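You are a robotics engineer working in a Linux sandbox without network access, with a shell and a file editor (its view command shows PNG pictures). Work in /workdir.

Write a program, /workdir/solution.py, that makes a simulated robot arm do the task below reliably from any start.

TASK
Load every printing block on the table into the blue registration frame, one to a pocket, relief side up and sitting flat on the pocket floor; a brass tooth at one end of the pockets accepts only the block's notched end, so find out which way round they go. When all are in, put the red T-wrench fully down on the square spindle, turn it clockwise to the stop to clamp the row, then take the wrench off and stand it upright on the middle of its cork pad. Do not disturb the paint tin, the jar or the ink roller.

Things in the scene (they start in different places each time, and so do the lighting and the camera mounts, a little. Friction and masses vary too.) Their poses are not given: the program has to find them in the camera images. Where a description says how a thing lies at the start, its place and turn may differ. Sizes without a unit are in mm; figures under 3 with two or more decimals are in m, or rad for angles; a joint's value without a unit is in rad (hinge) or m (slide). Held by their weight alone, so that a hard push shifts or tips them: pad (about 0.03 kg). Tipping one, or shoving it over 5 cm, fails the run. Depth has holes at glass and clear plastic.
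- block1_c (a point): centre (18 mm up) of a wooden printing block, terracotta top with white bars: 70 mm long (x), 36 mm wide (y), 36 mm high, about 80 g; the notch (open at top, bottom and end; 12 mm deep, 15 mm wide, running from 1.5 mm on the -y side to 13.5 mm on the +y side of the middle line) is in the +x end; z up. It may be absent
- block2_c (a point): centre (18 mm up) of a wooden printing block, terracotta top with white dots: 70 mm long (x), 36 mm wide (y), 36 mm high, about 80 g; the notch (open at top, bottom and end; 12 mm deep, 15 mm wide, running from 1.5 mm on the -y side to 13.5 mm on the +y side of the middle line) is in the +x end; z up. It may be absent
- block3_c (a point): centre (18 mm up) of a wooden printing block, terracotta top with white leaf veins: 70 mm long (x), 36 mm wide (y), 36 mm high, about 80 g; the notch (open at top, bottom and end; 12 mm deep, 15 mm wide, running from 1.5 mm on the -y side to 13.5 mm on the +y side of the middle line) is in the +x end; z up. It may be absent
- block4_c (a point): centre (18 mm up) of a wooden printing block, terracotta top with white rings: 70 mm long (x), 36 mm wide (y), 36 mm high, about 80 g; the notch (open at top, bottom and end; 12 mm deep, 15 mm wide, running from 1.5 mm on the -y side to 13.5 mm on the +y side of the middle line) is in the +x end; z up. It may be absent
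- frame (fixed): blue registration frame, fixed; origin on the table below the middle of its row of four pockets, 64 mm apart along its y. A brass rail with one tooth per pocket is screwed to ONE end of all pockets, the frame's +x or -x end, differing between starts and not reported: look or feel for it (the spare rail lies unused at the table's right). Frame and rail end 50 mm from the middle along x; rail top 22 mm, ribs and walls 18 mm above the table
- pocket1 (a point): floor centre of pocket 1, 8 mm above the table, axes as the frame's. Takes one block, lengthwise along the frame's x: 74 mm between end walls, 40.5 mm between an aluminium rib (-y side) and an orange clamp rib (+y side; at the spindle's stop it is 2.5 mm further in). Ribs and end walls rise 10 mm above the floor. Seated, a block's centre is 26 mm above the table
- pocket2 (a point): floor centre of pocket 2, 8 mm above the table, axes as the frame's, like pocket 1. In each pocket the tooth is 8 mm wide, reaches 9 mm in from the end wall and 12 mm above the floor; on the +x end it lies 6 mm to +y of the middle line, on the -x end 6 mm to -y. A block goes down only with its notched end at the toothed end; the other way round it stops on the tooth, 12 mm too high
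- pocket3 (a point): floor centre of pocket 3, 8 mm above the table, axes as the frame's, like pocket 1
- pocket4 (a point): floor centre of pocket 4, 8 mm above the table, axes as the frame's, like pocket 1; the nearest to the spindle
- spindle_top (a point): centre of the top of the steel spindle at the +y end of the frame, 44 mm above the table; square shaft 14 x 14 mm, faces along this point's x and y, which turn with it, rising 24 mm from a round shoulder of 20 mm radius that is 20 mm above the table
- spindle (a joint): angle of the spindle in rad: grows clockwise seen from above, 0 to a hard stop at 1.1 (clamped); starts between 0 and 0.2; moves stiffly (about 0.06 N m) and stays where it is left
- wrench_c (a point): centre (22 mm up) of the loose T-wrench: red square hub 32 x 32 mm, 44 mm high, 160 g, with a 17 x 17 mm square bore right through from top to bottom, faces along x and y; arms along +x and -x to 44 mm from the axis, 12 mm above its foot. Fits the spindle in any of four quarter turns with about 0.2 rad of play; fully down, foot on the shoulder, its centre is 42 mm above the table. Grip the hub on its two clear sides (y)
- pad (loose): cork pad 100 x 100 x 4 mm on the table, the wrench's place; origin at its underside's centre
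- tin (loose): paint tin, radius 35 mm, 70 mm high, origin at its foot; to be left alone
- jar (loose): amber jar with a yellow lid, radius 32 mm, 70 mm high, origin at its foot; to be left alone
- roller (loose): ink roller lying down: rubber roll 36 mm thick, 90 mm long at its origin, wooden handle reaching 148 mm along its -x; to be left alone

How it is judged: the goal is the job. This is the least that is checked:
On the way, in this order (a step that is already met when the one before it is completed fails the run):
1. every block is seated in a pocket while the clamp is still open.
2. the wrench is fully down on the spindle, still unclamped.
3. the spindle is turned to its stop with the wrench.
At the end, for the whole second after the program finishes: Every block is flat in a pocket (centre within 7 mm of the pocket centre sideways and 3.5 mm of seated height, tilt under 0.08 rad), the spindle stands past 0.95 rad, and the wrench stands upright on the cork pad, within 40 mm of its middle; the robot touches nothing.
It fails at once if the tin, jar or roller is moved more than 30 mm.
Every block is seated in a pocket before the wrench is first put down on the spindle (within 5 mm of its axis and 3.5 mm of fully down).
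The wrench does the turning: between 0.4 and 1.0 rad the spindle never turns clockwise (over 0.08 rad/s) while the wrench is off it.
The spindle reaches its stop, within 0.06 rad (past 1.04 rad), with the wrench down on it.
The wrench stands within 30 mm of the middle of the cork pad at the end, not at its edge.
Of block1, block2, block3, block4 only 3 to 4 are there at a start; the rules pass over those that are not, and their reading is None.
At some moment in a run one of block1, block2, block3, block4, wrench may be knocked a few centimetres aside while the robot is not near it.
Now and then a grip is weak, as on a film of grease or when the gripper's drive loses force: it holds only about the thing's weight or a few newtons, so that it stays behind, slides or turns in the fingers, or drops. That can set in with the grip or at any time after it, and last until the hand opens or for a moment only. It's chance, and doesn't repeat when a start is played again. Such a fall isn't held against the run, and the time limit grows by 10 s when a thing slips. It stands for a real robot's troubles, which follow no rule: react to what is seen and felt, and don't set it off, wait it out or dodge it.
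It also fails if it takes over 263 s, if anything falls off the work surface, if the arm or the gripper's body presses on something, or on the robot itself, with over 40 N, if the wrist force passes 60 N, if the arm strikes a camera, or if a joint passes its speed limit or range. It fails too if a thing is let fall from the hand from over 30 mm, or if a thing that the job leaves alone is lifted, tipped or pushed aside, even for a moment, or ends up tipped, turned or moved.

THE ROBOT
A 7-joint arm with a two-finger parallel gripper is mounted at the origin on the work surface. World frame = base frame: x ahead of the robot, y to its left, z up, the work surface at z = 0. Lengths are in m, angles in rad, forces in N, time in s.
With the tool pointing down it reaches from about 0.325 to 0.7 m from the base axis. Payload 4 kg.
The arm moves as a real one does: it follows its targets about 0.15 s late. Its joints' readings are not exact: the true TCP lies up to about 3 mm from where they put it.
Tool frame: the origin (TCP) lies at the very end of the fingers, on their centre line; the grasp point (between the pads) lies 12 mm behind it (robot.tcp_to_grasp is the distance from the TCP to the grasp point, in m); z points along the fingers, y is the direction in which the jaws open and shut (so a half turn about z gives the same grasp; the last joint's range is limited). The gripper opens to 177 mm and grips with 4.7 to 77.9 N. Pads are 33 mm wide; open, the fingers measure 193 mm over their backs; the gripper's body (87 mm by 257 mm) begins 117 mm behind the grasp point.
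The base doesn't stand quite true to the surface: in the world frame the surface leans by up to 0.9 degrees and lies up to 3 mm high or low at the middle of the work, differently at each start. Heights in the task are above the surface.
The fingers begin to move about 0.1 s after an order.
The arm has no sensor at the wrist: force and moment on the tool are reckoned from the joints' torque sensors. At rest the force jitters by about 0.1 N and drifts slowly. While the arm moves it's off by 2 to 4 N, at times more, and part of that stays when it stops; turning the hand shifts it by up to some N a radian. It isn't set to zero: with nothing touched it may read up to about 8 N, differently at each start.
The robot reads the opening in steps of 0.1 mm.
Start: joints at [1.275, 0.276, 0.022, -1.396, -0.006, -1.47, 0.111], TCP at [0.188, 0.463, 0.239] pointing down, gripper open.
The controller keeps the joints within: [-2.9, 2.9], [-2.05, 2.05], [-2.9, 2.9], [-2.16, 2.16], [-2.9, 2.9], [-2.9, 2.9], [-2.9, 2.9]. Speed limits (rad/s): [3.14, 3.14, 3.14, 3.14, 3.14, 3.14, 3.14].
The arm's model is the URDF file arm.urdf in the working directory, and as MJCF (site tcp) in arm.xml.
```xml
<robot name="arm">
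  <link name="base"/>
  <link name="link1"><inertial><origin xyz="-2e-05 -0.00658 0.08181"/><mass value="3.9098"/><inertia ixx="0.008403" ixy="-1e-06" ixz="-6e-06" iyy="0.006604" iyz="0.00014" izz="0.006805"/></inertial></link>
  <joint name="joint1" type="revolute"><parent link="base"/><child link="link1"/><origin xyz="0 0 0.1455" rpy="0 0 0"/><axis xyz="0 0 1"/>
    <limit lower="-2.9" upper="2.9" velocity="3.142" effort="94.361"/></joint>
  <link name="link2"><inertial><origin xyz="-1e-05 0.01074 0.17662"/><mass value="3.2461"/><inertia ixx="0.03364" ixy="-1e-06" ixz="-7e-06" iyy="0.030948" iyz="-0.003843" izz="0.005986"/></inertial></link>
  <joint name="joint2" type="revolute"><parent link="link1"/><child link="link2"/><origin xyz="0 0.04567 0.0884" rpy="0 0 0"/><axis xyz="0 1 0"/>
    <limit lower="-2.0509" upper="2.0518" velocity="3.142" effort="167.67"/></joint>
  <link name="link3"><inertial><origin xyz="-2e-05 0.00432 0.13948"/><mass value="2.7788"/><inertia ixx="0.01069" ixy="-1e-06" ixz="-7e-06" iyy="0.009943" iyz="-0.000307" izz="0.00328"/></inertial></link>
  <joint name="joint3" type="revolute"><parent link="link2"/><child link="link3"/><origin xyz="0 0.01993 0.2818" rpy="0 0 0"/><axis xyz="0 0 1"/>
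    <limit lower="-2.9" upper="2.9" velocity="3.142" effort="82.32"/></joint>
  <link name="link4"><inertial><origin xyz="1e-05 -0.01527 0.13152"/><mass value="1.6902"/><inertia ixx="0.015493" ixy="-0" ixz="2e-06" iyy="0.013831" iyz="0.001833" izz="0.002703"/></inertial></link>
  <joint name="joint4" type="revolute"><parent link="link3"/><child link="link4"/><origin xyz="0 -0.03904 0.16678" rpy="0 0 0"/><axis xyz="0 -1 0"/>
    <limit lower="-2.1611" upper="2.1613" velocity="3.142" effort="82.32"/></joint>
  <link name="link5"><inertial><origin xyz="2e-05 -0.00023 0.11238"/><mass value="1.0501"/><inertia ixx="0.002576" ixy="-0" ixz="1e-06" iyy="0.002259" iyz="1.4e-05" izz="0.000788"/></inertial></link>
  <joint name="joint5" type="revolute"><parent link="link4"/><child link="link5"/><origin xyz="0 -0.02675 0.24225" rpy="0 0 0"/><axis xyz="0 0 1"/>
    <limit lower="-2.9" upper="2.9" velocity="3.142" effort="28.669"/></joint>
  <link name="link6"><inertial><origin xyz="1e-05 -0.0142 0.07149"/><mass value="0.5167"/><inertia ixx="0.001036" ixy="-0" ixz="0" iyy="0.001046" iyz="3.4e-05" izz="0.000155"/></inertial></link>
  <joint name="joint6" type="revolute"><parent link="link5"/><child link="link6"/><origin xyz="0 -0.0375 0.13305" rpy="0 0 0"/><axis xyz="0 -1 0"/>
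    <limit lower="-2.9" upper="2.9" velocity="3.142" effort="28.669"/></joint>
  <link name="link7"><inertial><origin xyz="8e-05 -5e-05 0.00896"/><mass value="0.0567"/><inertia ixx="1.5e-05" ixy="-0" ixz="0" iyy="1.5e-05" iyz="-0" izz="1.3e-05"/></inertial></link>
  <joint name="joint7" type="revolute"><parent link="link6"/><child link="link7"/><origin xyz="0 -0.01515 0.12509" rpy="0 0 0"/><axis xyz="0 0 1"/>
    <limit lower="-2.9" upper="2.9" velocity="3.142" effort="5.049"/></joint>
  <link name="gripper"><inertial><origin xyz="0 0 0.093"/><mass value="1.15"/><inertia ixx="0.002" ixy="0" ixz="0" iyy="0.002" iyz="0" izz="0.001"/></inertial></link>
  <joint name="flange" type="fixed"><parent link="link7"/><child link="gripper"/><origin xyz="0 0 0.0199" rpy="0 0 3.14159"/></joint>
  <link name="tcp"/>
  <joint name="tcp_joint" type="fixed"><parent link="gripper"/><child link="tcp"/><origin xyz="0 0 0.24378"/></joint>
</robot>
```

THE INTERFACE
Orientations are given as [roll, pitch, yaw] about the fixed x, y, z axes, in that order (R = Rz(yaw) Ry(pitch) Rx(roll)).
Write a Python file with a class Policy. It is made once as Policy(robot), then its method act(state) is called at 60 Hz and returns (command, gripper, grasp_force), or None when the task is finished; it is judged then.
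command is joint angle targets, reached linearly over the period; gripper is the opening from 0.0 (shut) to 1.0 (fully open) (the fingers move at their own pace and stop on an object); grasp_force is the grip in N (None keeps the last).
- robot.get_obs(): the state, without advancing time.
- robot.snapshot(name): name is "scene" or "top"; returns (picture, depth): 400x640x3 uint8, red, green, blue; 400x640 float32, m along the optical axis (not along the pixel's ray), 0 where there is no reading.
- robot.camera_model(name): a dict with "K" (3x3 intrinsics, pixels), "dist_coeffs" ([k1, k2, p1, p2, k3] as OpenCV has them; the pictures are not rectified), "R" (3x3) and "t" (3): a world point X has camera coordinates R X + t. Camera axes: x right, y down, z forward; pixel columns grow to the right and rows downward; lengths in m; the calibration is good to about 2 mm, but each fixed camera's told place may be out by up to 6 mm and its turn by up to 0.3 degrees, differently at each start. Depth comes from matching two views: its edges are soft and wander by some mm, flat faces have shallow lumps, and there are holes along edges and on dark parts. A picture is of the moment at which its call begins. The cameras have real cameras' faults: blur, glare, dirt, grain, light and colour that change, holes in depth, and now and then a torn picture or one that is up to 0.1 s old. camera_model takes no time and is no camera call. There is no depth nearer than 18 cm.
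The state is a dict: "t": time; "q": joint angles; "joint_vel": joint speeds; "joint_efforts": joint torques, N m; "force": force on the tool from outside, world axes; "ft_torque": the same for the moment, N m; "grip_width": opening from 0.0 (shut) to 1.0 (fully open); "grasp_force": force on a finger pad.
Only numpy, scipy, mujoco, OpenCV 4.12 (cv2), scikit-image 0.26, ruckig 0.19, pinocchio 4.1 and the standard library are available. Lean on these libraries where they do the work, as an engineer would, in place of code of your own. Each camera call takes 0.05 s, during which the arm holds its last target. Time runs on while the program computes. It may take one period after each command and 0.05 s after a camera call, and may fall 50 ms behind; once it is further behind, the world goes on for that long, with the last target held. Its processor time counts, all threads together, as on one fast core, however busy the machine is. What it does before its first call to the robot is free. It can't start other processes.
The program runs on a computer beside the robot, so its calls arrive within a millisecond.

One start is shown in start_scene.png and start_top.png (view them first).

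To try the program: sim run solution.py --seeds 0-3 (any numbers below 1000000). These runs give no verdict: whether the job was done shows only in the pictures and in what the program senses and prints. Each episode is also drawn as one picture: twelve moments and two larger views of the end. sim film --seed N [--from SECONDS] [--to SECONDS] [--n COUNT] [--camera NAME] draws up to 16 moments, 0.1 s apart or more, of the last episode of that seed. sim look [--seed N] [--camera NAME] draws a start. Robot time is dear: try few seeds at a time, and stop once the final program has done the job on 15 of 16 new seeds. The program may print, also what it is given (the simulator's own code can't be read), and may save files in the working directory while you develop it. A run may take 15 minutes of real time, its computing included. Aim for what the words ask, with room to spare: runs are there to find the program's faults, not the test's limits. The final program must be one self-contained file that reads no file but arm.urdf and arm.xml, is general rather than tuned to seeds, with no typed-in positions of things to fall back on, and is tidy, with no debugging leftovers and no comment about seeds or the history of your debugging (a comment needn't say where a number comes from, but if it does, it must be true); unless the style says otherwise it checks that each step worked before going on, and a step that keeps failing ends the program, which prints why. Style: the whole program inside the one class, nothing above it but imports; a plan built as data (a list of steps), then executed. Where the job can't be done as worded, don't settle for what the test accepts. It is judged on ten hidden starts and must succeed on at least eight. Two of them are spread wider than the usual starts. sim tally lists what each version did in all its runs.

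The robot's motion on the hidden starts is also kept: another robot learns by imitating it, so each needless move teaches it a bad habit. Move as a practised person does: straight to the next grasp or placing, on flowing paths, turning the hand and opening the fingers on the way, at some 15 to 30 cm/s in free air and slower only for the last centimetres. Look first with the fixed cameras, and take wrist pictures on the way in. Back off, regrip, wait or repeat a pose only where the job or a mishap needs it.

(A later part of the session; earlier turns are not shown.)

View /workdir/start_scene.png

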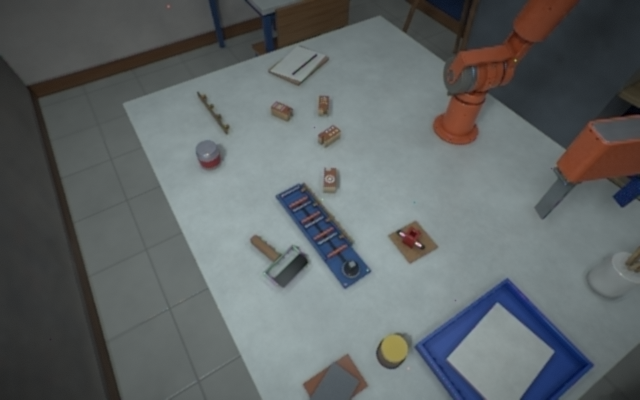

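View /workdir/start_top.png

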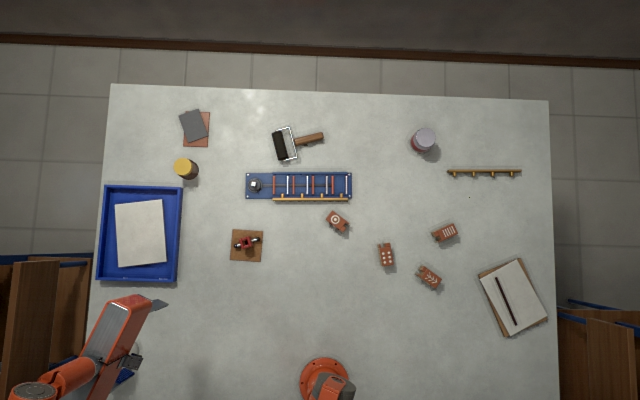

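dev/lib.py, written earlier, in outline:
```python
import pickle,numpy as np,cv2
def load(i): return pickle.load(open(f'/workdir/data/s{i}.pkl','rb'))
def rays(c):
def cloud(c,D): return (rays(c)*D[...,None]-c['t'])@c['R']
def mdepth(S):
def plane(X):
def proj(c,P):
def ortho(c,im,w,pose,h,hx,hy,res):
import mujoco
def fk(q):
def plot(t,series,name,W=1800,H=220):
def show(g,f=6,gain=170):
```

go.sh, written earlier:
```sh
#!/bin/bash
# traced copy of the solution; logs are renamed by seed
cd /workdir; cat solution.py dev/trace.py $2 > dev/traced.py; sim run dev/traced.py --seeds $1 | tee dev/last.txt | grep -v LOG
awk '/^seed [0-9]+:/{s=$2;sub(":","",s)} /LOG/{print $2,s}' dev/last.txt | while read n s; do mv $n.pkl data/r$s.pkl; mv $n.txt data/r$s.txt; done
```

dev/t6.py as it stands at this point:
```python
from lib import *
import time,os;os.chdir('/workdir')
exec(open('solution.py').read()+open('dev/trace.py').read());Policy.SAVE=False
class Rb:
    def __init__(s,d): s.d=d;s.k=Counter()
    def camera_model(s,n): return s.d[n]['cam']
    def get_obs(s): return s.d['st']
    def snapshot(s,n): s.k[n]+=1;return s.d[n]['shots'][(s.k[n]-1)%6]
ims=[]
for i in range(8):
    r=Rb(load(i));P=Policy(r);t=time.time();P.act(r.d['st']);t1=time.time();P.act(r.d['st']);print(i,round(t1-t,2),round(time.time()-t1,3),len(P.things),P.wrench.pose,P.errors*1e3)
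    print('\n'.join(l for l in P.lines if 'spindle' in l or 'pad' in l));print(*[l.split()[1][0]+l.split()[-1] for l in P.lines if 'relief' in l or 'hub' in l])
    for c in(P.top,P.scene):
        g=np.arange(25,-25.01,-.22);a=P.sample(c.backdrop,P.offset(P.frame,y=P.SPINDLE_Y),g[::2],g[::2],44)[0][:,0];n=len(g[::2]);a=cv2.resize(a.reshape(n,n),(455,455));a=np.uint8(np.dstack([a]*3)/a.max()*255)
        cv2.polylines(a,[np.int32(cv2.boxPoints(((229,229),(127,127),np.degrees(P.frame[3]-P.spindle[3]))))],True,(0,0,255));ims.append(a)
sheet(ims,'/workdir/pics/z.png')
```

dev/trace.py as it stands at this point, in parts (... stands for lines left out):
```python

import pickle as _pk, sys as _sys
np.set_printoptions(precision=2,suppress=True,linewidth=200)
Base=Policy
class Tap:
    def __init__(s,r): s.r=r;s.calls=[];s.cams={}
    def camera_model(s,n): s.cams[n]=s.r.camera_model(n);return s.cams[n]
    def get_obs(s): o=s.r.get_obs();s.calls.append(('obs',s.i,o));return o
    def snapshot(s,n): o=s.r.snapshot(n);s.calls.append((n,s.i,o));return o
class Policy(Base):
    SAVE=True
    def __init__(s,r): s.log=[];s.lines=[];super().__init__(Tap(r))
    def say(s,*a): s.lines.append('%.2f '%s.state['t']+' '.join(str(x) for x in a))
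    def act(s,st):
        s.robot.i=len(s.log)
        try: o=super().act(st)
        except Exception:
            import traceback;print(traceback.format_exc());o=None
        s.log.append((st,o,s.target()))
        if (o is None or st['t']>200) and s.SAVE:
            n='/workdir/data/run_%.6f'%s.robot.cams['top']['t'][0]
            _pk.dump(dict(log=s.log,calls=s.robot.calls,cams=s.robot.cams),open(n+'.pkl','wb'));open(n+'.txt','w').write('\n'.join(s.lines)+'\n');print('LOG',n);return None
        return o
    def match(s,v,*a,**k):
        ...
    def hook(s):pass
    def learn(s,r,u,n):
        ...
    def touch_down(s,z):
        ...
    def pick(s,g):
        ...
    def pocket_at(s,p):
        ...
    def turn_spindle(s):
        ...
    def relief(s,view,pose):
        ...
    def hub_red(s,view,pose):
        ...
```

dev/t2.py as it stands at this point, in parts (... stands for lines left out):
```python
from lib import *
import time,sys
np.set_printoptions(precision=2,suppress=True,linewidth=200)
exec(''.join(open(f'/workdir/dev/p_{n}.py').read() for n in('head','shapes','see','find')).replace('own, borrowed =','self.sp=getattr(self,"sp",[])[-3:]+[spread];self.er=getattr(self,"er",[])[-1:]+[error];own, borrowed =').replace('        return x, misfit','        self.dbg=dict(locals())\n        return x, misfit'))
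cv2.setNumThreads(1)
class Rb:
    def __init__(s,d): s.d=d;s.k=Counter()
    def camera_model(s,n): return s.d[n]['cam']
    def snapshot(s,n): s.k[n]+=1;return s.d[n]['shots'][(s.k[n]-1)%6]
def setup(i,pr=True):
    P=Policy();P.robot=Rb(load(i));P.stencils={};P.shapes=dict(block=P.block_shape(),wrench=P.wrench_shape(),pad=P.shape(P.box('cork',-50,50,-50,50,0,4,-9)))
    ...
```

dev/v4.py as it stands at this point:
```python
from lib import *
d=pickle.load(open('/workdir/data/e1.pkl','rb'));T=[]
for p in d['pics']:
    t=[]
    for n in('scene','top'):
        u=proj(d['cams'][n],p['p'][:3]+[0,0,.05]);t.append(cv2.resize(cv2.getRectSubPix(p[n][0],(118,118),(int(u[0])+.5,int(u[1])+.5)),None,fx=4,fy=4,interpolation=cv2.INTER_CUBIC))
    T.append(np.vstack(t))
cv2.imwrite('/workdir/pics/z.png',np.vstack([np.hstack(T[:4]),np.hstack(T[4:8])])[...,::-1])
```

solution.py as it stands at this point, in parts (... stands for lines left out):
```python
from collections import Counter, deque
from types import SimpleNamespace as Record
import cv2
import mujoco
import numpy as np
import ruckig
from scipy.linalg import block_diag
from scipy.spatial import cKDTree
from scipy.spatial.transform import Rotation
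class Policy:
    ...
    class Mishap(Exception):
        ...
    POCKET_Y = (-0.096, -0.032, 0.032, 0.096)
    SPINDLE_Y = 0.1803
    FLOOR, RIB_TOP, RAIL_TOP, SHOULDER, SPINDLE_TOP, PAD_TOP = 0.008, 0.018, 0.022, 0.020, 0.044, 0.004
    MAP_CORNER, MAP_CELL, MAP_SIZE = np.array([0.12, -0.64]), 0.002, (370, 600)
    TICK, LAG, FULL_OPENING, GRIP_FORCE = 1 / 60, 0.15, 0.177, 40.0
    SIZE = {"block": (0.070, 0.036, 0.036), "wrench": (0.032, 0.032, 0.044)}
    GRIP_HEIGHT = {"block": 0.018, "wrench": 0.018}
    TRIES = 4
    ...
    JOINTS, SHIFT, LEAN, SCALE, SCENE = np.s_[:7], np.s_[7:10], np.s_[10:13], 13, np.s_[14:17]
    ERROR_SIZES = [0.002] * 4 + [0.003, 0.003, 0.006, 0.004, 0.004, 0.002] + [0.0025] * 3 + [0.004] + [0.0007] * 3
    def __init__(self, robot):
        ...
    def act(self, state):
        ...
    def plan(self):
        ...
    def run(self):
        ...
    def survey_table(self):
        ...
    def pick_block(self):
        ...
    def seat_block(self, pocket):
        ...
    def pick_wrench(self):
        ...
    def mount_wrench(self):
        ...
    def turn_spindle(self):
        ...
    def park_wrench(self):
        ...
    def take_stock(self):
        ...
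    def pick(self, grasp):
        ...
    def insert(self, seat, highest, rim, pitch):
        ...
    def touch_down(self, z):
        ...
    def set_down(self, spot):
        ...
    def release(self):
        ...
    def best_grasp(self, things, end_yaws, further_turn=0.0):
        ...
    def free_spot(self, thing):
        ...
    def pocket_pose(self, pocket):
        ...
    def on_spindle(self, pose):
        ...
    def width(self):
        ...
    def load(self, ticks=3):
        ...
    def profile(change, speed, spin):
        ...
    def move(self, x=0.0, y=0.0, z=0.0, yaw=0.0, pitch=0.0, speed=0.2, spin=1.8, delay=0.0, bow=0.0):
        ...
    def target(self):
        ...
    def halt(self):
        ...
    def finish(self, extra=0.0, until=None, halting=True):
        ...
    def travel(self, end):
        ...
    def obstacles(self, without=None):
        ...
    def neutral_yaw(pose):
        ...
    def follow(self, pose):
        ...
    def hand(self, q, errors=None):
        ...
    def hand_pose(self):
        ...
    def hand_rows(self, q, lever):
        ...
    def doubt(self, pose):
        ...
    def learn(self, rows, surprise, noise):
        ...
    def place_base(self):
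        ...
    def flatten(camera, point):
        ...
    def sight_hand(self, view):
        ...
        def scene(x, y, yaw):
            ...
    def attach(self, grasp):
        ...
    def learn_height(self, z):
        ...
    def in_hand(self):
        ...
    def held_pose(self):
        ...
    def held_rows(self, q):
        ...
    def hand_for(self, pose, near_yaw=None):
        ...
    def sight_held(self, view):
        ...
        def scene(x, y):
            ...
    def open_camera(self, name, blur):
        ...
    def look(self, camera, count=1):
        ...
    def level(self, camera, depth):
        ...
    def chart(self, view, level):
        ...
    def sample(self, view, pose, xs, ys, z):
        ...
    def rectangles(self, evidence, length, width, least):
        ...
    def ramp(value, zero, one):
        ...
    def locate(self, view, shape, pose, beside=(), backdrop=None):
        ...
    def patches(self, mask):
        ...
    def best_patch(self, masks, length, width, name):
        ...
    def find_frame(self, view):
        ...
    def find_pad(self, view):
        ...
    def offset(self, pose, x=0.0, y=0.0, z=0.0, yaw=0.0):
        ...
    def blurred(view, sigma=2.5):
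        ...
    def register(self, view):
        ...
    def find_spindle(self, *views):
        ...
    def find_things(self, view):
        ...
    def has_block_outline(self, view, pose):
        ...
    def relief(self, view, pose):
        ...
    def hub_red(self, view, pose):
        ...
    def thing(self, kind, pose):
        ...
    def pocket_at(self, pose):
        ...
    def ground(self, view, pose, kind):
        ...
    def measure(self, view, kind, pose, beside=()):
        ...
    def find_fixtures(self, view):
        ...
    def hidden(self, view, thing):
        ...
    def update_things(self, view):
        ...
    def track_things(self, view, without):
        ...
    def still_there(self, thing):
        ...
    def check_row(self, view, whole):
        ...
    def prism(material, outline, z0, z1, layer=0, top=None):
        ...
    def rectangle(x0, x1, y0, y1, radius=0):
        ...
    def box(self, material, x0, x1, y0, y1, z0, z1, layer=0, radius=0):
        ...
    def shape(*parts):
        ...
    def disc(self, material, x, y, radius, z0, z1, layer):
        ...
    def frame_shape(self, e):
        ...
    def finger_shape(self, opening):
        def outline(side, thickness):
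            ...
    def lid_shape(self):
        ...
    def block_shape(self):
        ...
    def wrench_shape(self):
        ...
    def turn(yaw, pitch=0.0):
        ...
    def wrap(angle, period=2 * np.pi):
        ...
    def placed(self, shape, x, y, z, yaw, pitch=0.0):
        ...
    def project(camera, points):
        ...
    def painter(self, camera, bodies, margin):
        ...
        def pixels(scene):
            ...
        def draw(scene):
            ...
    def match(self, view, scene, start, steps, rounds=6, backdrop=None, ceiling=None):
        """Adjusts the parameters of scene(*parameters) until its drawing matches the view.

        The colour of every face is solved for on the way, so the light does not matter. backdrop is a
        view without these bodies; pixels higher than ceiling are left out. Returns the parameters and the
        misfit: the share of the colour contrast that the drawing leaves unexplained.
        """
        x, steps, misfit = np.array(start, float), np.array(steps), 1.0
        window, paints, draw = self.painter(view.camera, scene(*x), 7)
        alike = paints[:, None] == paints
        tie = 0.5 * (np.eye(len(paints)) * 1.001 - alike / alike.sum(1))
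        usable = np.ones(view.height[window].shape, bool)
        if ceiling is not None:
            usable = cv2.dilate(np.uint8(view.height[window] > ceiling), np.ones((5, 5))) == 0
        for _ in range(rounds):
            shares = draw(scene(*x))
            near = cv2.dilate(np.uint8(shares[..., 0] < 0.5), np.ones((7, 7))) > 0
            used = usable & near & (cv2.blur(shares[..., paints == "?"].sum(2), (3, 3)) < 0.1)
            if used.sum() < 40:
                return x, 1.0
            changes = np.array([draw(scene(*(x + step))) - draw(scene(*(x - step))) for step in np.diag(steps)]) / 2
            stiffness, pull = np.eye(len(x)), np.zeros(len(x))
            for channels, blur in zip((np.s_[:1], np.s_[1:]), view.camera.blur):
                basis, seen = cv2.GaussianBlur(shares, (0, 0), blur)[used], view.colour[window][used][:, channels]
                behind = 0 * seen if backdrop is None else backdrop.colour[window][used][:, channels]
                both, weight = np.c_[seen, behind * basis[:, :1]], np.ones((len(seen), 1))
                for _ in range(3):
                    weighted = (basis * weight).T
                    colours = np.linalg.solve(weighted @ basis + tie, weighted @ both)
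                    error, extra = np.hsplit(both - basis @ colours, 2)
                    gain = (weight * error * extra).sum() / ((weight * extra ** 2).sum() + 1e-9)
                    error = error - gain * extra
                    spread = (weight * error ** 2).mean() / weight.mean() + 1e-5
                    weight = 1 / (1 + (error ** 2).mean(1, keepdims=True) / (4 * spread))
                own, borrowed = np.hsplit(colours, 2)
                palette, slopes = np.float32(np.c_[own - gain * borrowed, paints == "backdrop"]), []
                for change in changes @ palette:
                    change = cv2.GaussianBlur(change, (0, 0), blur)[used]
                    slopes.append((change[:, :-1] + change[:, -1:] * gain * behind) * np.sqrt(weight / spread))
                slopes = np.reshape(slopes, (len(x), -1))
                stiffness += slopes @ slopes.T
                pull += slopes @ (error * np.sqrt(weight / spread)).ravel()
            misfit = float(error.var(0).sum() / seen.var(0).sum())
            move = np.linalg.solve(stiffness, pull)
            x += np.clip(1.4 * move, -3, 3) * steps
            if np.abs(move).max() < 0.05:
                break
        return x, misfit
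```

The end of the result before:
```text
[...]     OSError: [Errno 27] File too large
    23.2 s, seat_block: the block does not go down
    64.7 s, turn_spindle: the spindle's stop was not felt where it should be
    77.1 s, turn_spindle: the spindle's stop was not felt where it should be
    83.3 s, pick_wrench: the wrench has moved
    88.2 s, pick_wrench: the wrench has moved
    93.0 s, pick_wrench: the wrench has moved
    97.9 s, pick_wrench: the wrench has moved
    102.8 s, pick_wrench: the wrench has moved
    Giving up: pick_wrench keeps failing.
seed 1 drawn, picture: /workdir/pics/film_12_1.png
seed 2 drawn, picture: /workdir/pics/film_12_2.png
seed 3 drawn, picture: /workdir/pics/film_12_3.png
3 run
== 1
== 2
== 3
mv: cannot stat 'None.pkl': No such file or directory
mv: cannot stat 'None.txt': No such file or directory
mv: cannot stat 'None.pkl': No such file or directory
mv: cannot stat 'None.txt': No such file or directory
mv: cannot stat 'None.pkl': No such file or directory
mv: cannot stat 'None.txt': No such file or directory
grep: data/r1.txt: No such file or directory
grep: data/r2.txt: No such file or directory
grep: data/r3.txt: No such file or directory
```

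```bash
cd /workdir; ls -la data | tail -14; rm -f data/run_*; python3 - <<'E'
t=open('dev/trace.py').read()
t=t.replace("def snapshot(s,n): o=s.r.snapshot(n);s.calls.append((n,s.i,o));return o","def snapshot(s,n): o=s.r.snapshot(n);s.calls.append((n,s.i,len(s.pics)));s.pics.append(o);return o").replace("s.calls=[];","s.calls=[];s.pics=[];")
t=t.replace("st['t']>200","st['t']>s.LIMIT").replace("SAVE=True","SAVE=True;LIMIT=60")
t=t.replace("            _pk.dump(dict(log","            for k,(a,b) in enumerate(s.robot.pics): cv2.imwrite(n+'_%d.png'%k,a);cv2.imwrite(n+'_%dd.png'%k,np.uint16(np.clip(b,0,6)*1e4))\n            _pk.dump(dict(name=n,log").replace("data/run_","data/raw/run_")
open('dev/trace.py','w').write(t)
E
mkdir -p data/raw; dev/go.sh 1-2; for i in 1 2; do echo == $i; grep -v -e find_ -e relief -e hub data/r$i.txt; done
```

View /workdir/pics/film_12_3.png

```text
drwxr-xr-x 2 agent agent     4096 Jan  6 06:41 .
drwxr-xr-x 5 agent agent     4096 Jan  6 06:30 ..
-rw-r--r-- 1 agent agent 29441632 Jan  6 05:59 e1.pkl
-rw-r--r-- 1 agent agent 67108864 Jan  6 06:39 run_0.004503.pkl
-rw-r--r-- 1 agent agent 67108864 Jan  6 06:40 run_0.025365.pkl
-rw-r--r-- 1 agent agent 67108864 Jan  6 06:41 run_0.038551.pkl
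-rw-r--r-- 1 agent agent 21506581 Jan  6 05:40 s0.pkl
-rw-r--r-- 1 agent agent 21506581 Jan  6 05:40 s1.pkl
-rw-r--r-- 1 agent agent 21506581 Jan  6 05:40 s2.pkl
-rw-r--r-- 1 agent agent 21506581 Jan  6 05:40 s3.pkl
-rw-r--r-- 1 agent agent 21506581 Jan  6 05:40 s4.pkl
-rw-r--r-- 1 agent agent 21506581 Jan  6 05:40 s5.pkl
-rw-r--r-- 1 agent agent 21506581 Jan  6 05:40 s6.pkl
-rw-r--r-- 1 agent agent 21506581 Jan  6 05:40 s7.pkl
seed 1: ran (62.1 s, 1.98 s of it while the program computed)
  peaks (forces smoothed over 0.04 s; joint_speed as a share of its limit): {'wrist_N': 17.86, 'joint_speed': 0.69}
  printed:
    52.0 s, mount_wrench: the wrench does not go down
seed 2: ran (62.18 s, 2.37 s of it while the program computed)
  peaks (forces smoothed over 0.04 s; joint_speed as a share of its limit): {'wrist_N': 22.25, 'joint_speed': 0.7}
  printed:
    45.2 s, mount_wrench: the wrench does not go down
    53.0 s, pick_wrench: the wrench has moved
seed 1 drawn, picture: /workdir/pics/film_14_1.png
seed 2 drawn, picture: /workdir/pics/film_14_2.png
2 run
== 1
0.00   match survey_table top [ -2.65   0.31 -16.37] 0.021
0.00   match register scene [ 6.39 -5.82] 0.017
0.00   match register scene [ 0.04  0.02 -0.55] 0.031
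0.00   match sight_hand top [  0.43   3.97 -26.57] 0.124
0.00   match sight_hand top [ 0.26 -1.22  8.29] 0.121
0.00 learn sight_hand [  0.69   2.74 -18.28] 
1.09 pick block [ 0.52 -0.09  0.02  1.04  0.  ] 0.036 0.011 0.07
3.61   match still_there scene [  0.32  -1.65 -53.74] 0.052
4.03   match sight_hand top [-1.83  4.87 -0.55] 0.211
4.03   match sight_hand top [ 0.    0.34 -1.02] 0.026
4.03 learn sight_hand [-1.83  5.21 -1.58] 
4.97   match sight_hand top [0.13 0.04 0.57] 0.025
4.97 learn sight_hand [0.13 0.04 0.57] 
5.09 learn attach [  0.94 -18.25] 
6.92   match sight_hand top [ 0.88  0.32 -4.75] 0.052
6.92 learn sight_hand [ 0.88  0.32 -4.75] 
6.92   match sight_held scene [-0.02  0.06] 0.088
6.92 learn sight_held [-0.02  0.06] 
8.11 touch True dz -0.3
8.11 learn learn_height [0.31] 
8.12   match track_things top [ 0.44 -0.38 -5.34] 0.031
8.12   match track_things top [ 0.05 -0.12  1.3 ] 0.021
8.12   match track_things top [ 0.88 -0.2   6.62] 0.042
8.26 pick block [ 0.52 -0.26  0.02  0.51  0.  ] 0.036 0.011 0.07
10.18   match still_there scene [ -0.66  -0.35 -34.3 ] 0.047
10.93   match sight_hand top [-0.03  0.23  6.44] 0.029
10.93 learn sight_hand [-0.03  0.23  6.44] 
11.04 learn attach [ -0.11 -18.12] 
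11.04   match check_row top [-1.25  0.7  -0.88] 0.05
11.04 seated 3 [-1.06  0.7   0.  ] 0.001
11.04 learn check_row [-1.2  0.7] 
13.32   match sight_hand top [ 0.44  0.19 -5.19] 0.066
13.32 learn sight_hand [ 0.44  0.19 -5.19] 
13.32   match sight_held scene [1.73 0.28] 0.05
13.32 learn sight_held [1.73 0.28] 
14.61 touch True dz -0.8
14.61 learn learn_height [0.79] 
14.62   match track_things top [ 0.41 -0.39 -6.8 ] 0.032
14.62   match track_things top [ -0.23  -0.41 -11.56] 0.038
14.76 pick block [ 0.49  0.05  0.02 -1.36  0.  ] 0.07 0.011 1.64
16.21   match still_there scene [  3.39   0.85 -20.6 ] 0.044
16.98   match sight_hand top [ 0.14 -0.32  0.47] 0.286
16.98 learn sight_hand [ 0.14 -0.32  0.47] 
17.09 learn attach [ -0.37 -18.64] 
17.09   match check_row top [-0.59  0.68 -6.79] 0.061
17.09 seated 2 [-0.24  0.7   0.  ] -0.007
17.09 learn check_row [-0.58  0.69] 
19.91   match sight_hand top [ 0.03 -0.45  4.07] 0.081
19.91 learn sight_hand [ 0.03 -0.45  4.07] 
19.91   match sight_held scene [0.39 2.36] 0.058
19.91 learn sight_held [0.39 2.36] 
21.11 touch True dz 0.6
21.11 learn learn_height [-0.58] 
21.12   match track_things top [ 0.44 -0.38 -7.1 ] 0.032
21.12   match track_things top [-0.21 -0.34 -7.55] 0.031
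21.26 pick block [ 0.34 -0.39  0.02  1.03  0.  ] 0.07 0.011 -1.5
23.52   match still_there scene [ 0.57 -2.54  4.2 ] 0.085
24.29   match sight_hand top [  1.27   1.43 -15.13] 0.036
24.29 learn sight_hand [  1.27   1.43 -15.13] 
24.41 learn attach [ -1.05 -17.27] 
24.41   match check_row top [-0.32 -0.82 -5.11] 0.04
24.41 seated 1 [-0.47 -1.06  0.  ] -0.006
24.41 learn check_row [-0.44 -1.02] 
27.11   match sight_hand top [ 0.05 -0.18  2.83] 0.072
27.11 learn sight_hand [ 0.05 -0.18  2.83] 
27.11   match sight_held scene [2.27 1.55] 0.073
27.11 learn sight_held [2.27 1.55] 
28.29 touch True dz -0.0
28.29 learn learn_height [0.01] 
28.31   match track_things top [ -0.26  -0.34 -10.26] 0.029
28.44 pick wrench [ 0.3   0.34  0.02 -0.37  0.  ] 0.032 0.011 -0.02
31.04   match still_there scene [ 5.17  0.2  60.13] 0.034
31.89   match sight_hand top [-0.13  0.49  7.15] 0.095
31.89 learn sight_hand [-0.13  0.49  7.15] 
32.01 learn attach [ -0.49 -18.44] 
32.01   match check_row top [  0.06  -0.45 -13.31] 0.03
32.01 seated 0 [ 0.31 -0.05  0.  ] -0.013
32.01 learn check_row [ 0.07 -0.33] 
32.01   match check_row top [ 0.29 -0.43 -0.43] 0.049
32.01 seated 2 [0.02 0.25 0.  ] -0.007
32.01   match check_row top [ 0.25  0.08 -0.24] 0.038
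32.01 seated 3 [-0.8   0.76  0.  ] 0.0
32.01   match check_row top [ 0.51 -0.02 -5.34] 0.027
32.01 seated 1 [ 0.04 -1.11  0.  ] -0.011
34.58   match sight_hand top [-0.49 -0.4   3.55] 0.088
34.58 learn sight_hand [-0.49 -0.4   3.55] 
34.58   match sight_held scene [-0.22 -2.19] 0.041
34.58 learn sight_held [-0.22 -2.19] 
35.52 touch True dz 24.3
35.96   match sight_held scene [ 1.05 -0.36] 0.062
35.96 learn sight_held [ 1.05 -0.36] 
36.83 touch True dz 24.0
37.26   match sight_held scene [ 1.01 -1.68] 0.068
37.26 learn sight_held [ 1.01 -1.68] 
38.14 touch True dz 24.6
38.58   match sight_held scene [ 2.08 -0.33] 0.06
38.58 learn sight_held [ 2.08 -0.33] 
39.41 touch True dz 24.4
39.84   match sight_held scene [ 0.74 -1.22] 0.062
39.84 learn sight_held [ 0.74 -1.22] 
40.77 touch True dz 24.6
41.21   match sight_held scene [ 0.56 -0.75] 0.052
41.21 learn sight_held [ 0.56 -0.75] 
42.04 touch True dz 24.7
42.48   match sight_held scene [ 0.77 -1.32] 0.055
42.48 learn sight_held [ 0.77 -1.32] 
43.41 touch True dz 24.8
43.84   match sight_held scene [ 1.27 -0.57] 0.059
43.84 learn sight_held [ 1.27 -0.57] 
44.76 touch True dz 24.5
45.19   match sight_held scene [ 0.6  -2.25] 0.054
45.19 learn sight_held [ 0.6  -2.25] 
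46.14 touch True dz 24.9
46.58   match sight_held scene [ 1.46 -0.58] 0.049
46.58 learn sight_held [ 1.46 -0.58] 
47.52 touch True dz 24.9
47.96   match sight_held scene [ 0.29 -0.38] 0.058
47.96 learn sight_held [ 0.29 -0.38] 
48.88 touch True dz 24.8
49.31   match sight_held scene [-1.3  -1.84] 0.063
49.31 learn sight_held [-1.3  -1.84] 
50.21 touch True dz 25.0
50.64   match sight_held scene [0.9  0.09] 0.051
50.64 learn sight_held [0.9  0.09] 
51.56 touch True dz 24.7
51.99   match sight_held scene [-0.54 -1.54] 0.056
51.99 learn sight_held [-0.54 -1.54] 
54.94 touch True dz 0.0
57.36 seated 1 [-0.27 -0.92  0.  ] -0.002
57.36 seated 2 [-2.58  1.92  0.  ] -0.018
57.36 seated 0 [-0.02  0.31  0.  ] -0.002
57.36 seated 3 [-1.1   0.62  0.  ] 0.003
57.36 pick wrench [0.32 0.34 0.02 1.16 0.  ] 0.032 0.011 1.55
== 2
0.00   match survey_table top [-0.45 -0.16 -4.49] 0.036
0.00   match register scene [-4.76  7.86] 0.044
0.00   match register scene [-1.73  0.65 -4.59] 0.042
0.00   match sight_hand top [  4.77   6.22 -18.49] 0.145
0.00   match sight_hand top [ 0.11 -0.4   1.58] 0.119
0.00 learn sight_hand [  4.89   5.82 -16.91] 
1.02 pick block [ 0.44 -0.12  0.02  2.01  0.  ] 0.07 0.011 -1.58
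3.48   match still_there scene [2.87 1.06 2.24] 0.039
3.90   match sight_hand top [-1.1   0.81 -4.09] 0.114
3.90   match sight_hand top [0.05 0.12 0.6 ] 0.049
3.90 learn sight_hand [-1.05  0.93 -3.49] 
4.85   match sight_hand top [-0.09  0.28 -1.95] 0.041
4.85 learn sight_hand [-0.09  0.28 -1.95] 
4.97 learn attach [  0.02 -18.09] 
7.95   match sight_hand top [ 1.72 -0.04  1.04] 0.081
7.95 learn sight_hand [ 1.72 -0.04  1.04] 
7.95   match sight_held scene [-0.57  2.03] 0.044
7.95 learn sight_held [-0.57  2.03] 
9.18 touch True dz -0.4
9.18 learn learn_height [0.44] 
9.20   match track_things top [ 0.06 -0.06  8.82] 0.037
9.20   match track_things top [0.22 0.18 2.14] 0.087
9.20   match track_things top [-0.08 -0.21 -5.87] 0.075
9.33 pick block [ 0.56 -0.25  0.02 -1.4   0.  ] 0.036 0.011 -0.01
11.02   match still_there scene [  3.87   1.3  -46.63] 0.018
11.77   match sight_hand top [-0.15  0.34 -0.74] 0.124
11.77 learn sight_hand [-0.15  0.34 -0.74] 
11.88 learn attach [  0.48 -18.06] 
11.88   match check_row top [-0.19  0.91  1.14] 0.046
11.88 seated 2 [0.06 1.01 0.  ] 0.001
11.88 learn check_row [-0.13  0.76] 
13.92   match sight_hand top [-1.1   0.01  3.3 ] 0.145
13.92 learn sight_hand [-1.1   0.01  3.3 ] 
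13.92   match sight_held scene [-0.48  0.74] 0.044
13.92 learn sight_held [-0.48  0.74] 
15.12 touch True dz -0.5
15.12 learn learn_height [0.5] 
15.13   match track_things top [-0.23 -0.15  4.53] 0.037
15.13   match track_things top [-0.02 -0.01 -1.23] 0.068
15.27 pick block [ 0.38 -0.29  0.02  1.28  0.  ] 0.07 0.011 -1.58
17.13   match still_there scene [3.44 3.39 3.06] 0.031
17.90   match sight_hand top [ 0.63  0.13 -5.66] 0.015
17.90 learn sight_hand [ 0.63  0.13 -5.66] 
18.02 learn attach [ -0.22 -18.42] 
18.02   match check_row top [ 0.34 -0.27 18.44] 0.047
18.02 seated 1 [ 0.48 -0.53  0.  ] 0.019
18.02 learn check_row [ 0.24 -0.36] 
20.83   match sight_hand top [ 0.34 -0.05  0.76] 0.056
20.83 learn sight_hand [ 0.34 -0.05  0.76] 
20.83   match sight_held scene [-0.75  2.25] 0.033
20.83 learn sight_held [-0.75  2.25] 
22.05 touch True dz -0.4
22.05 learn learn_height [0.39] 
22.07   match track_things top [-0.22 -0.05  4.01] 0.065
22.20 pick wrench [ 0.39  0.28  0.02 -1.62  0.  ] 0.032 0.011 -0.09
24.17   match still_there scene [ 2.18 -2.13 -2.87] 0.042
25.00   match sight_hand top [-0.06 -0.11 -0.8 ] 0.055
25.00 learn sight_hand [-0.06 -0.11 -0.8 ] 
25.12 learn attach [  0.02 -18.28] 
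25.12   match check_row top [-0.08  0.08  5.22] 0.053
25.12 seated 2 [-0.02  1.09  0.  ] 0.007
25.12   match check_row top [-0.06 -0.13 -5.67] 0.032
25.12 seated 0 [0.17 0.11 0.  ] -0.005
25.12 learn check_row [-0.06 -0.13] 
25.12   match check_row top [0.69 0.19 3.07] 0.059
25.12 seated 1 [ 1.17 -0.33  0.  ] 0.022
27.00   match sight_hand top [-0.67  0.23 -1.67] 0.129
27.00 learn sight_hand [-0.67  0.23 -1.67] 
27.00   match sight_held scene [-0.8  -1.95] 0.027
27.00 learn sight_held [-0.8  -1.95] 
28.02 touch True dz 23.9
28.45   match sight_held scene [-0.92 -0.36] 0.023
28.45 learn sight_held [-0.92 -0.36] 
29.43 touch True dz 24.0
29.87   match sight_held scene [-0.6  -0.72] 0.021
29.87 learn sight_held [-0.6  -0.72] 
30.80 touch True dz 23.8
31.25   match sight_held scene [-0.74 -0.74] 0.027
31.25 learn sight_held [-0.74 -0.74] 
32.17 touch True dz 23.9
32.60   match sight_held scene [-0.88 -1.35] 0.019
32.60 learn sight_held [-0.88 -1.35] 
33.53 touch True dz 24.0
33.97   match sight_held scene [-0.71 -0.65] 0.02
33.97 learn sight_held [-0.71 -0.65] 
34.83 touch True dz 24.1
35.27   match sight_held scene [-0.7  -0.97] 0.031
35.27 learn sight_held [-0.7  -0.97] 
36.28 touch True dz 24.0
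36.72   match sight_held scene [-0.94 -1.05] 0.03
36.72 learn sight_held [-0.94 -1.05] 
37.70 touch True dz 24.1
38.13   match sight_held scene [-0.34 -0.3 ] 0.021
38.13 learn sight_held [-0.34 -0.3 ] 
39.07 touch True dz 23.9
39.50   match sight_held scene [-0.28 -0.45] 0.027
39.50 learn sight_held [-0.28 -0.45] 
40.48 touch True dz 24.1
40.92   match sight_held scene [-0.68 -0.19] 0.021
40.92 learn sight_held [-0.68 -0.19] 
41.88 touch True dz 24.2
42.32   match sight_held scene [-0.05 -0.04] 0.024
42.32 learn sight_held [-0.05 -0.04] 
43.32 touch True dz 23.7
43.77   match sight_held scene [-0.65 -0.69] 0.025
43.77 learn sight_held [-0.65 -0.69] 
44.80 touch True dz 24.0
45.23   match sight_held scene [ 0.29 -0.2 ] 0.027
45.23 learn sight_held [ 0.29 -0.2 ] 
47.47 touch True dz -0.1
49.90 seated 0 [ 0.39 -0.1   0.  ] 0.012
49.90 seated 2 [-0.03  1.03  0.  ] -0.001
49.90 seated 1 [ 0.57 -0.85  0.  ] 0.023
49.90 pick wrench [0.39 0.28 0.02 1.   0.  ] 0.032 0.011 1.48
52.98   match still_there scene [ -9.39  13.99 -89.41] 0.216
52.98   match still_there scene [  -6.76   11.34 -122.81] 0.223
54.98 seated 0 [ 0.31 -0.12  0.  ] 0.004
54.98 seated 2 [0.01 1.05 0.  ] 0.0
54.98 seated 1 [ 0.55 -0.78  0.  ] 0.022
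54.98 pick wrench [0.36 0.31 0.02 0.99 0.  ] 0.032 0.011 1.48
57.01   match still_there scene [  3.47  -3.94 -19.54] 0.029
57.83   match sight_hand top [-0.78 -0.25 -0.06] 0.099
57.83 learn sight_hand [-0.78 -0.25 -0.06] 
57.94 learn attach [ -0.02 -18.23] 
57.94   match check_row top [-0.15 -0.09 -3.28] 0.051
57.94 seated 2 [-0.14  0.96  0.  ] -0.003
57.94   match check_row top [ 0.01 -0.04  7.48] 0.039
57.94 seated 0 [ 0.32 -0.16  0.  ] 0.012
57.94   match check_row top [ 0.41  0.38 -1.55] 0.047
57.94 seated 1 [ 0.96 -0.39  0.  ] 0.021
59.81   match sight_hand top [-0.49 -0.4   0.41] 0.136
59.81 learn sight_hand [-0.49 -0.4   0.41] 
59.81   match sight_held scene [-0.55 -1.92] 0.05
59.81 learn sight_held [-0.55 -1.92]
```

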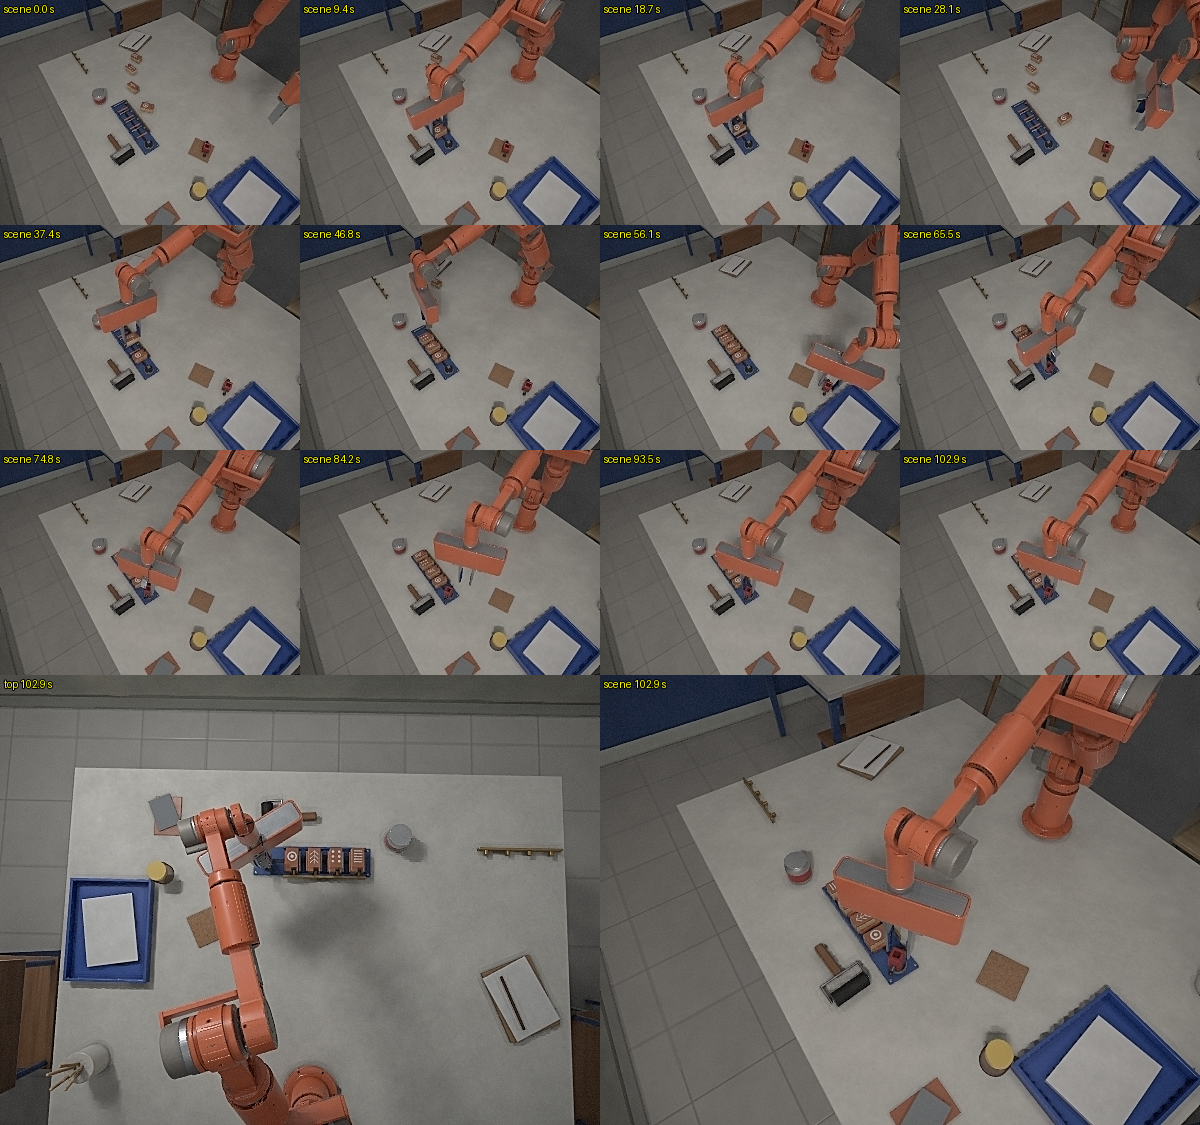

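```bash
cd /workdir; cat > dev/rp.py <<'E'
from lib import *
import time,os,sys;os.chdir('/workdir')
src=open(os.environ.get('SRC','solution.py')).read().replace('own, borrowed =','self.er=getattr(self,"er",[])[-1:]+[error];own, borrowed =').replace('        return x, misfit','        self.dbg=dict(locals())\n        return x, misfit')
exec(src+open('dev/trace.py').read());Policy.SAVE=False
def pic(d,k): return cv2.imread(d['name']+'_%d.png'%k),cv2.imread(d['name']+'_%dd.png'%k,-1).astype(np.float32)/1e4
class Rp:
    def __init__(s,i): s.d=pickle.load(open(f'data/r{i}.pkl','rb'));s.i=0;s.used=set()
    def camera_model(s,n): return s.d['cams'][n]
    def nxt(s,n):
        j=min((j for j,c in enumerate(s.d['calls']) if c[0]==n),key=lambda j:(abs(s.d['calls'][j][1]-s.i),j in s.used,j));s.used.add(j);return s.d['calls'][j][2]
    def get_obs(s): return s.nxt('obs')
    def snapshot(s,n): return pic(s.d,s.nxt(n))
def replay(i,cls=None,tmax=1e9):
    r=Rp(i);P=(cls or Policy)(r)
    for r.i,l in enumerate(r.d['log']):
        if l[0]['t']>tmax or P.act(l[0]) is None:break
    return P
E
cat > dev/t7.py <<'E'
from rp import *
ims=[]
class Q(Policy):
    n=0
    def hook(s):
        if s.who=='sight_held' and (s.held.thing.kind=='block' or s.n<1):ims.append(show(s.dbg,4))
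    def sight_hand(s,v):
        super().sight_hand(v)
        if s.held and s.held.thing.kind=='wrench':
            p=s.held_pose();u=s.project(s.top,p[:3]).astype(int);a=np.uint8(np.clip(v.colour[u[1]-25:u[1]+25,u[0]-25:u[0]+25]@np.linalg.inv([[.299,.587,.114],[1,-1,0],[.5,.5,-1]]).T*230,0,255))[...,::-1]
            a=cv2.resize(a,None,fx=9,fy=9,interpolation=cv2.INTER_CUBIC)
            for c in s.project(s.top,s.shapes['wrench'].points@s.turn(p[3]).T+p[:3]):cv2.circle(a,np.int32((c-u+25.5)*9),1,(0,255,0),-1)
            ims.append(a)
    def touch_down(s,z):
        yield from super().touch_down(z)
        if s.held.thing.kind=='wrench':s.n+=1;print((s.held_pose()-s.spindle)*1e3,(s.hand_pose()-s.goal)*1e3)
for i in(1,2):P=replay(i,Q);print(P.spindle-P.frame,P.errors*1e3)
sheet(ims,'pics/z.png')
E
cd dev; OMP_NUM_THREADS=1 python3 t7.py
```

View /workdir/pics/z.png

```text
[    1.02     0.6     24.28 -5706.36     0.  ] [    0.99     0.47     0.18 -5706.36     3.4 ]
[   -0.93    -0.83    23.95 -5707.2      0.  ] [    0.88    -1.07     0.19 -5707.2      2.02]
[    1.45     1.95    24.55 -5704.91     0.  ] [    1.39    -0.11     0.2  -5704.91     4.63]
[    0.79    -0.08    24.39 -5707.96     0.  ] [    0.87     1.36     0.17 -5707.96     2.52]
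[    3.41    -0.32    24.6  -5709.01     0.  ] [    1.61    -0.68     0.19 -5709.01     5.44]
[   -0.68     1.93    24.73 -5704.27     0.  ] [    1.14    -0.31     0.3  -5704.27     2.35]
[    3.05     3.34    24.82 -5704.55     0.  ] [    1.23     1.13     0.31 -5704.55     5.21]
[   -0.78    -0.39    24.47 -5708.09     0.  ] [    1.12     0.91     0.21 -5708.09     3.7 ]
[    1.22     3.78    24.92 -5702.75     0.  ] [    1.19    -0.28     0.31 -5702.75     3.91]
[    3.38    -0.02    24.86 -5709.24     0.  ] [    1.64     1.31     0.19 -5709.24     5.83]
[   -2.74    -0.29    24.8  -5707.15     0.  ] [    0.95    -0.87     0.28 -5707.15     2.3 ]
[    2.43     0.81    24.94 -5707.91     0.  ] [   -1.05     0.44     0.22 -5707.91     0.34]
[    0.81    -2.21    24.68 -5711.31     0.  ] [    0.95     0.9      0.21 -5711.31     3.31]
52.0 s, mount_wrench: the wrench does not go down
[ -357.87   174.25   -15.96 -5111.97     0.  ] [    1.53    -0.39     0.32 -5683.39     0.55]
[-0.01  0.18  0.02 -0.09  0.  ] [ -0.33   0.26   0.08  -2.58   0.82  -0.52  11.99  -3.56   9.09  -0.21  -0.65 -14.1   -1.27  -3.99   1.65  -0.71  -0.55  -0.21  18.52  -0.59  17.6   -0.11  19.25  -1.28  18.91  -0.8   18.73]
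[    1.12     1.24    23.86 -5520.52     0.  ] [  0.99   1.41   0.16 762.67   4.04]
[    4.3     -0.08    23.99 -5523.8      0.  ] [  2.3    0.36   0.39 759.39   6.  ]
[    1.39    -0.53    23.8  -5521.93     0.  ] [  1.08  -1.94   0.29 761.25   1.04]
[   -0.88     1.88    23.93 -5518.61     0.  ] [  0.73   2.12   0.21 764.58   3.33]
[    2.48     1.36    24.04 -5520.77     0.  ] [  0.32   0.21   0.3  762.41   2.98]
[    1.17    -0.98    24.05 -5523.26     0.  ] [  1.14   1.34   0.31 759.93   2.44]
[    0.34     1.48    24.02 -5518.93     0.  ] [  1.68   0.07   0.19 764.25   5.79]
[    3.41    -1.62    24.14 -5525.19     0.  ] [  1.52   0.95   0.22 757.99   4.61]
[   -0.53    -3.36    23.93 -5514.58     0.  ] [  1.2   -1.09   0.25 768.6    1.48]
[    1.65     2.58    24.12 -5527.22     0.  ] [  1.04  -0.36   0.31 755.96   3.52]
[    4.94     0.5     24.19 -5523.81     0.  ] [  1.09   1.49   0.29 759.38   3.89]
[   -2.2     -1.12    23.72 -5520.32     0.  ] [  1.16  -0.77   0.15 762.86   0.99]
[    1.42    -2.69    24.   -5519.43     0.  ] [  1.45   1.56   0.21 763.75   5.57]
45.2 s, mount_wrench: the wrench does not go down
[ -222.4     66.35   -16.06 -5197.92     0.  ] [  0.51   0.01   0.31 324.61   0.42]
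53.0 s, pick_wrench: the wrench has moved
[ 0.    0.18  0.02 -0.08  0.  ] [ -1.5   -0.77  -0.76   0.09   2.54  -1.28   8.91   6.29   1.12   1.27 -11.78   3.63  -1.1   -1.49  -0.64  -0.39   0.03  -1.11  19.5    1.19  19.26  -0.9   20.22   0.68  18.55   0.03  18.42]
```

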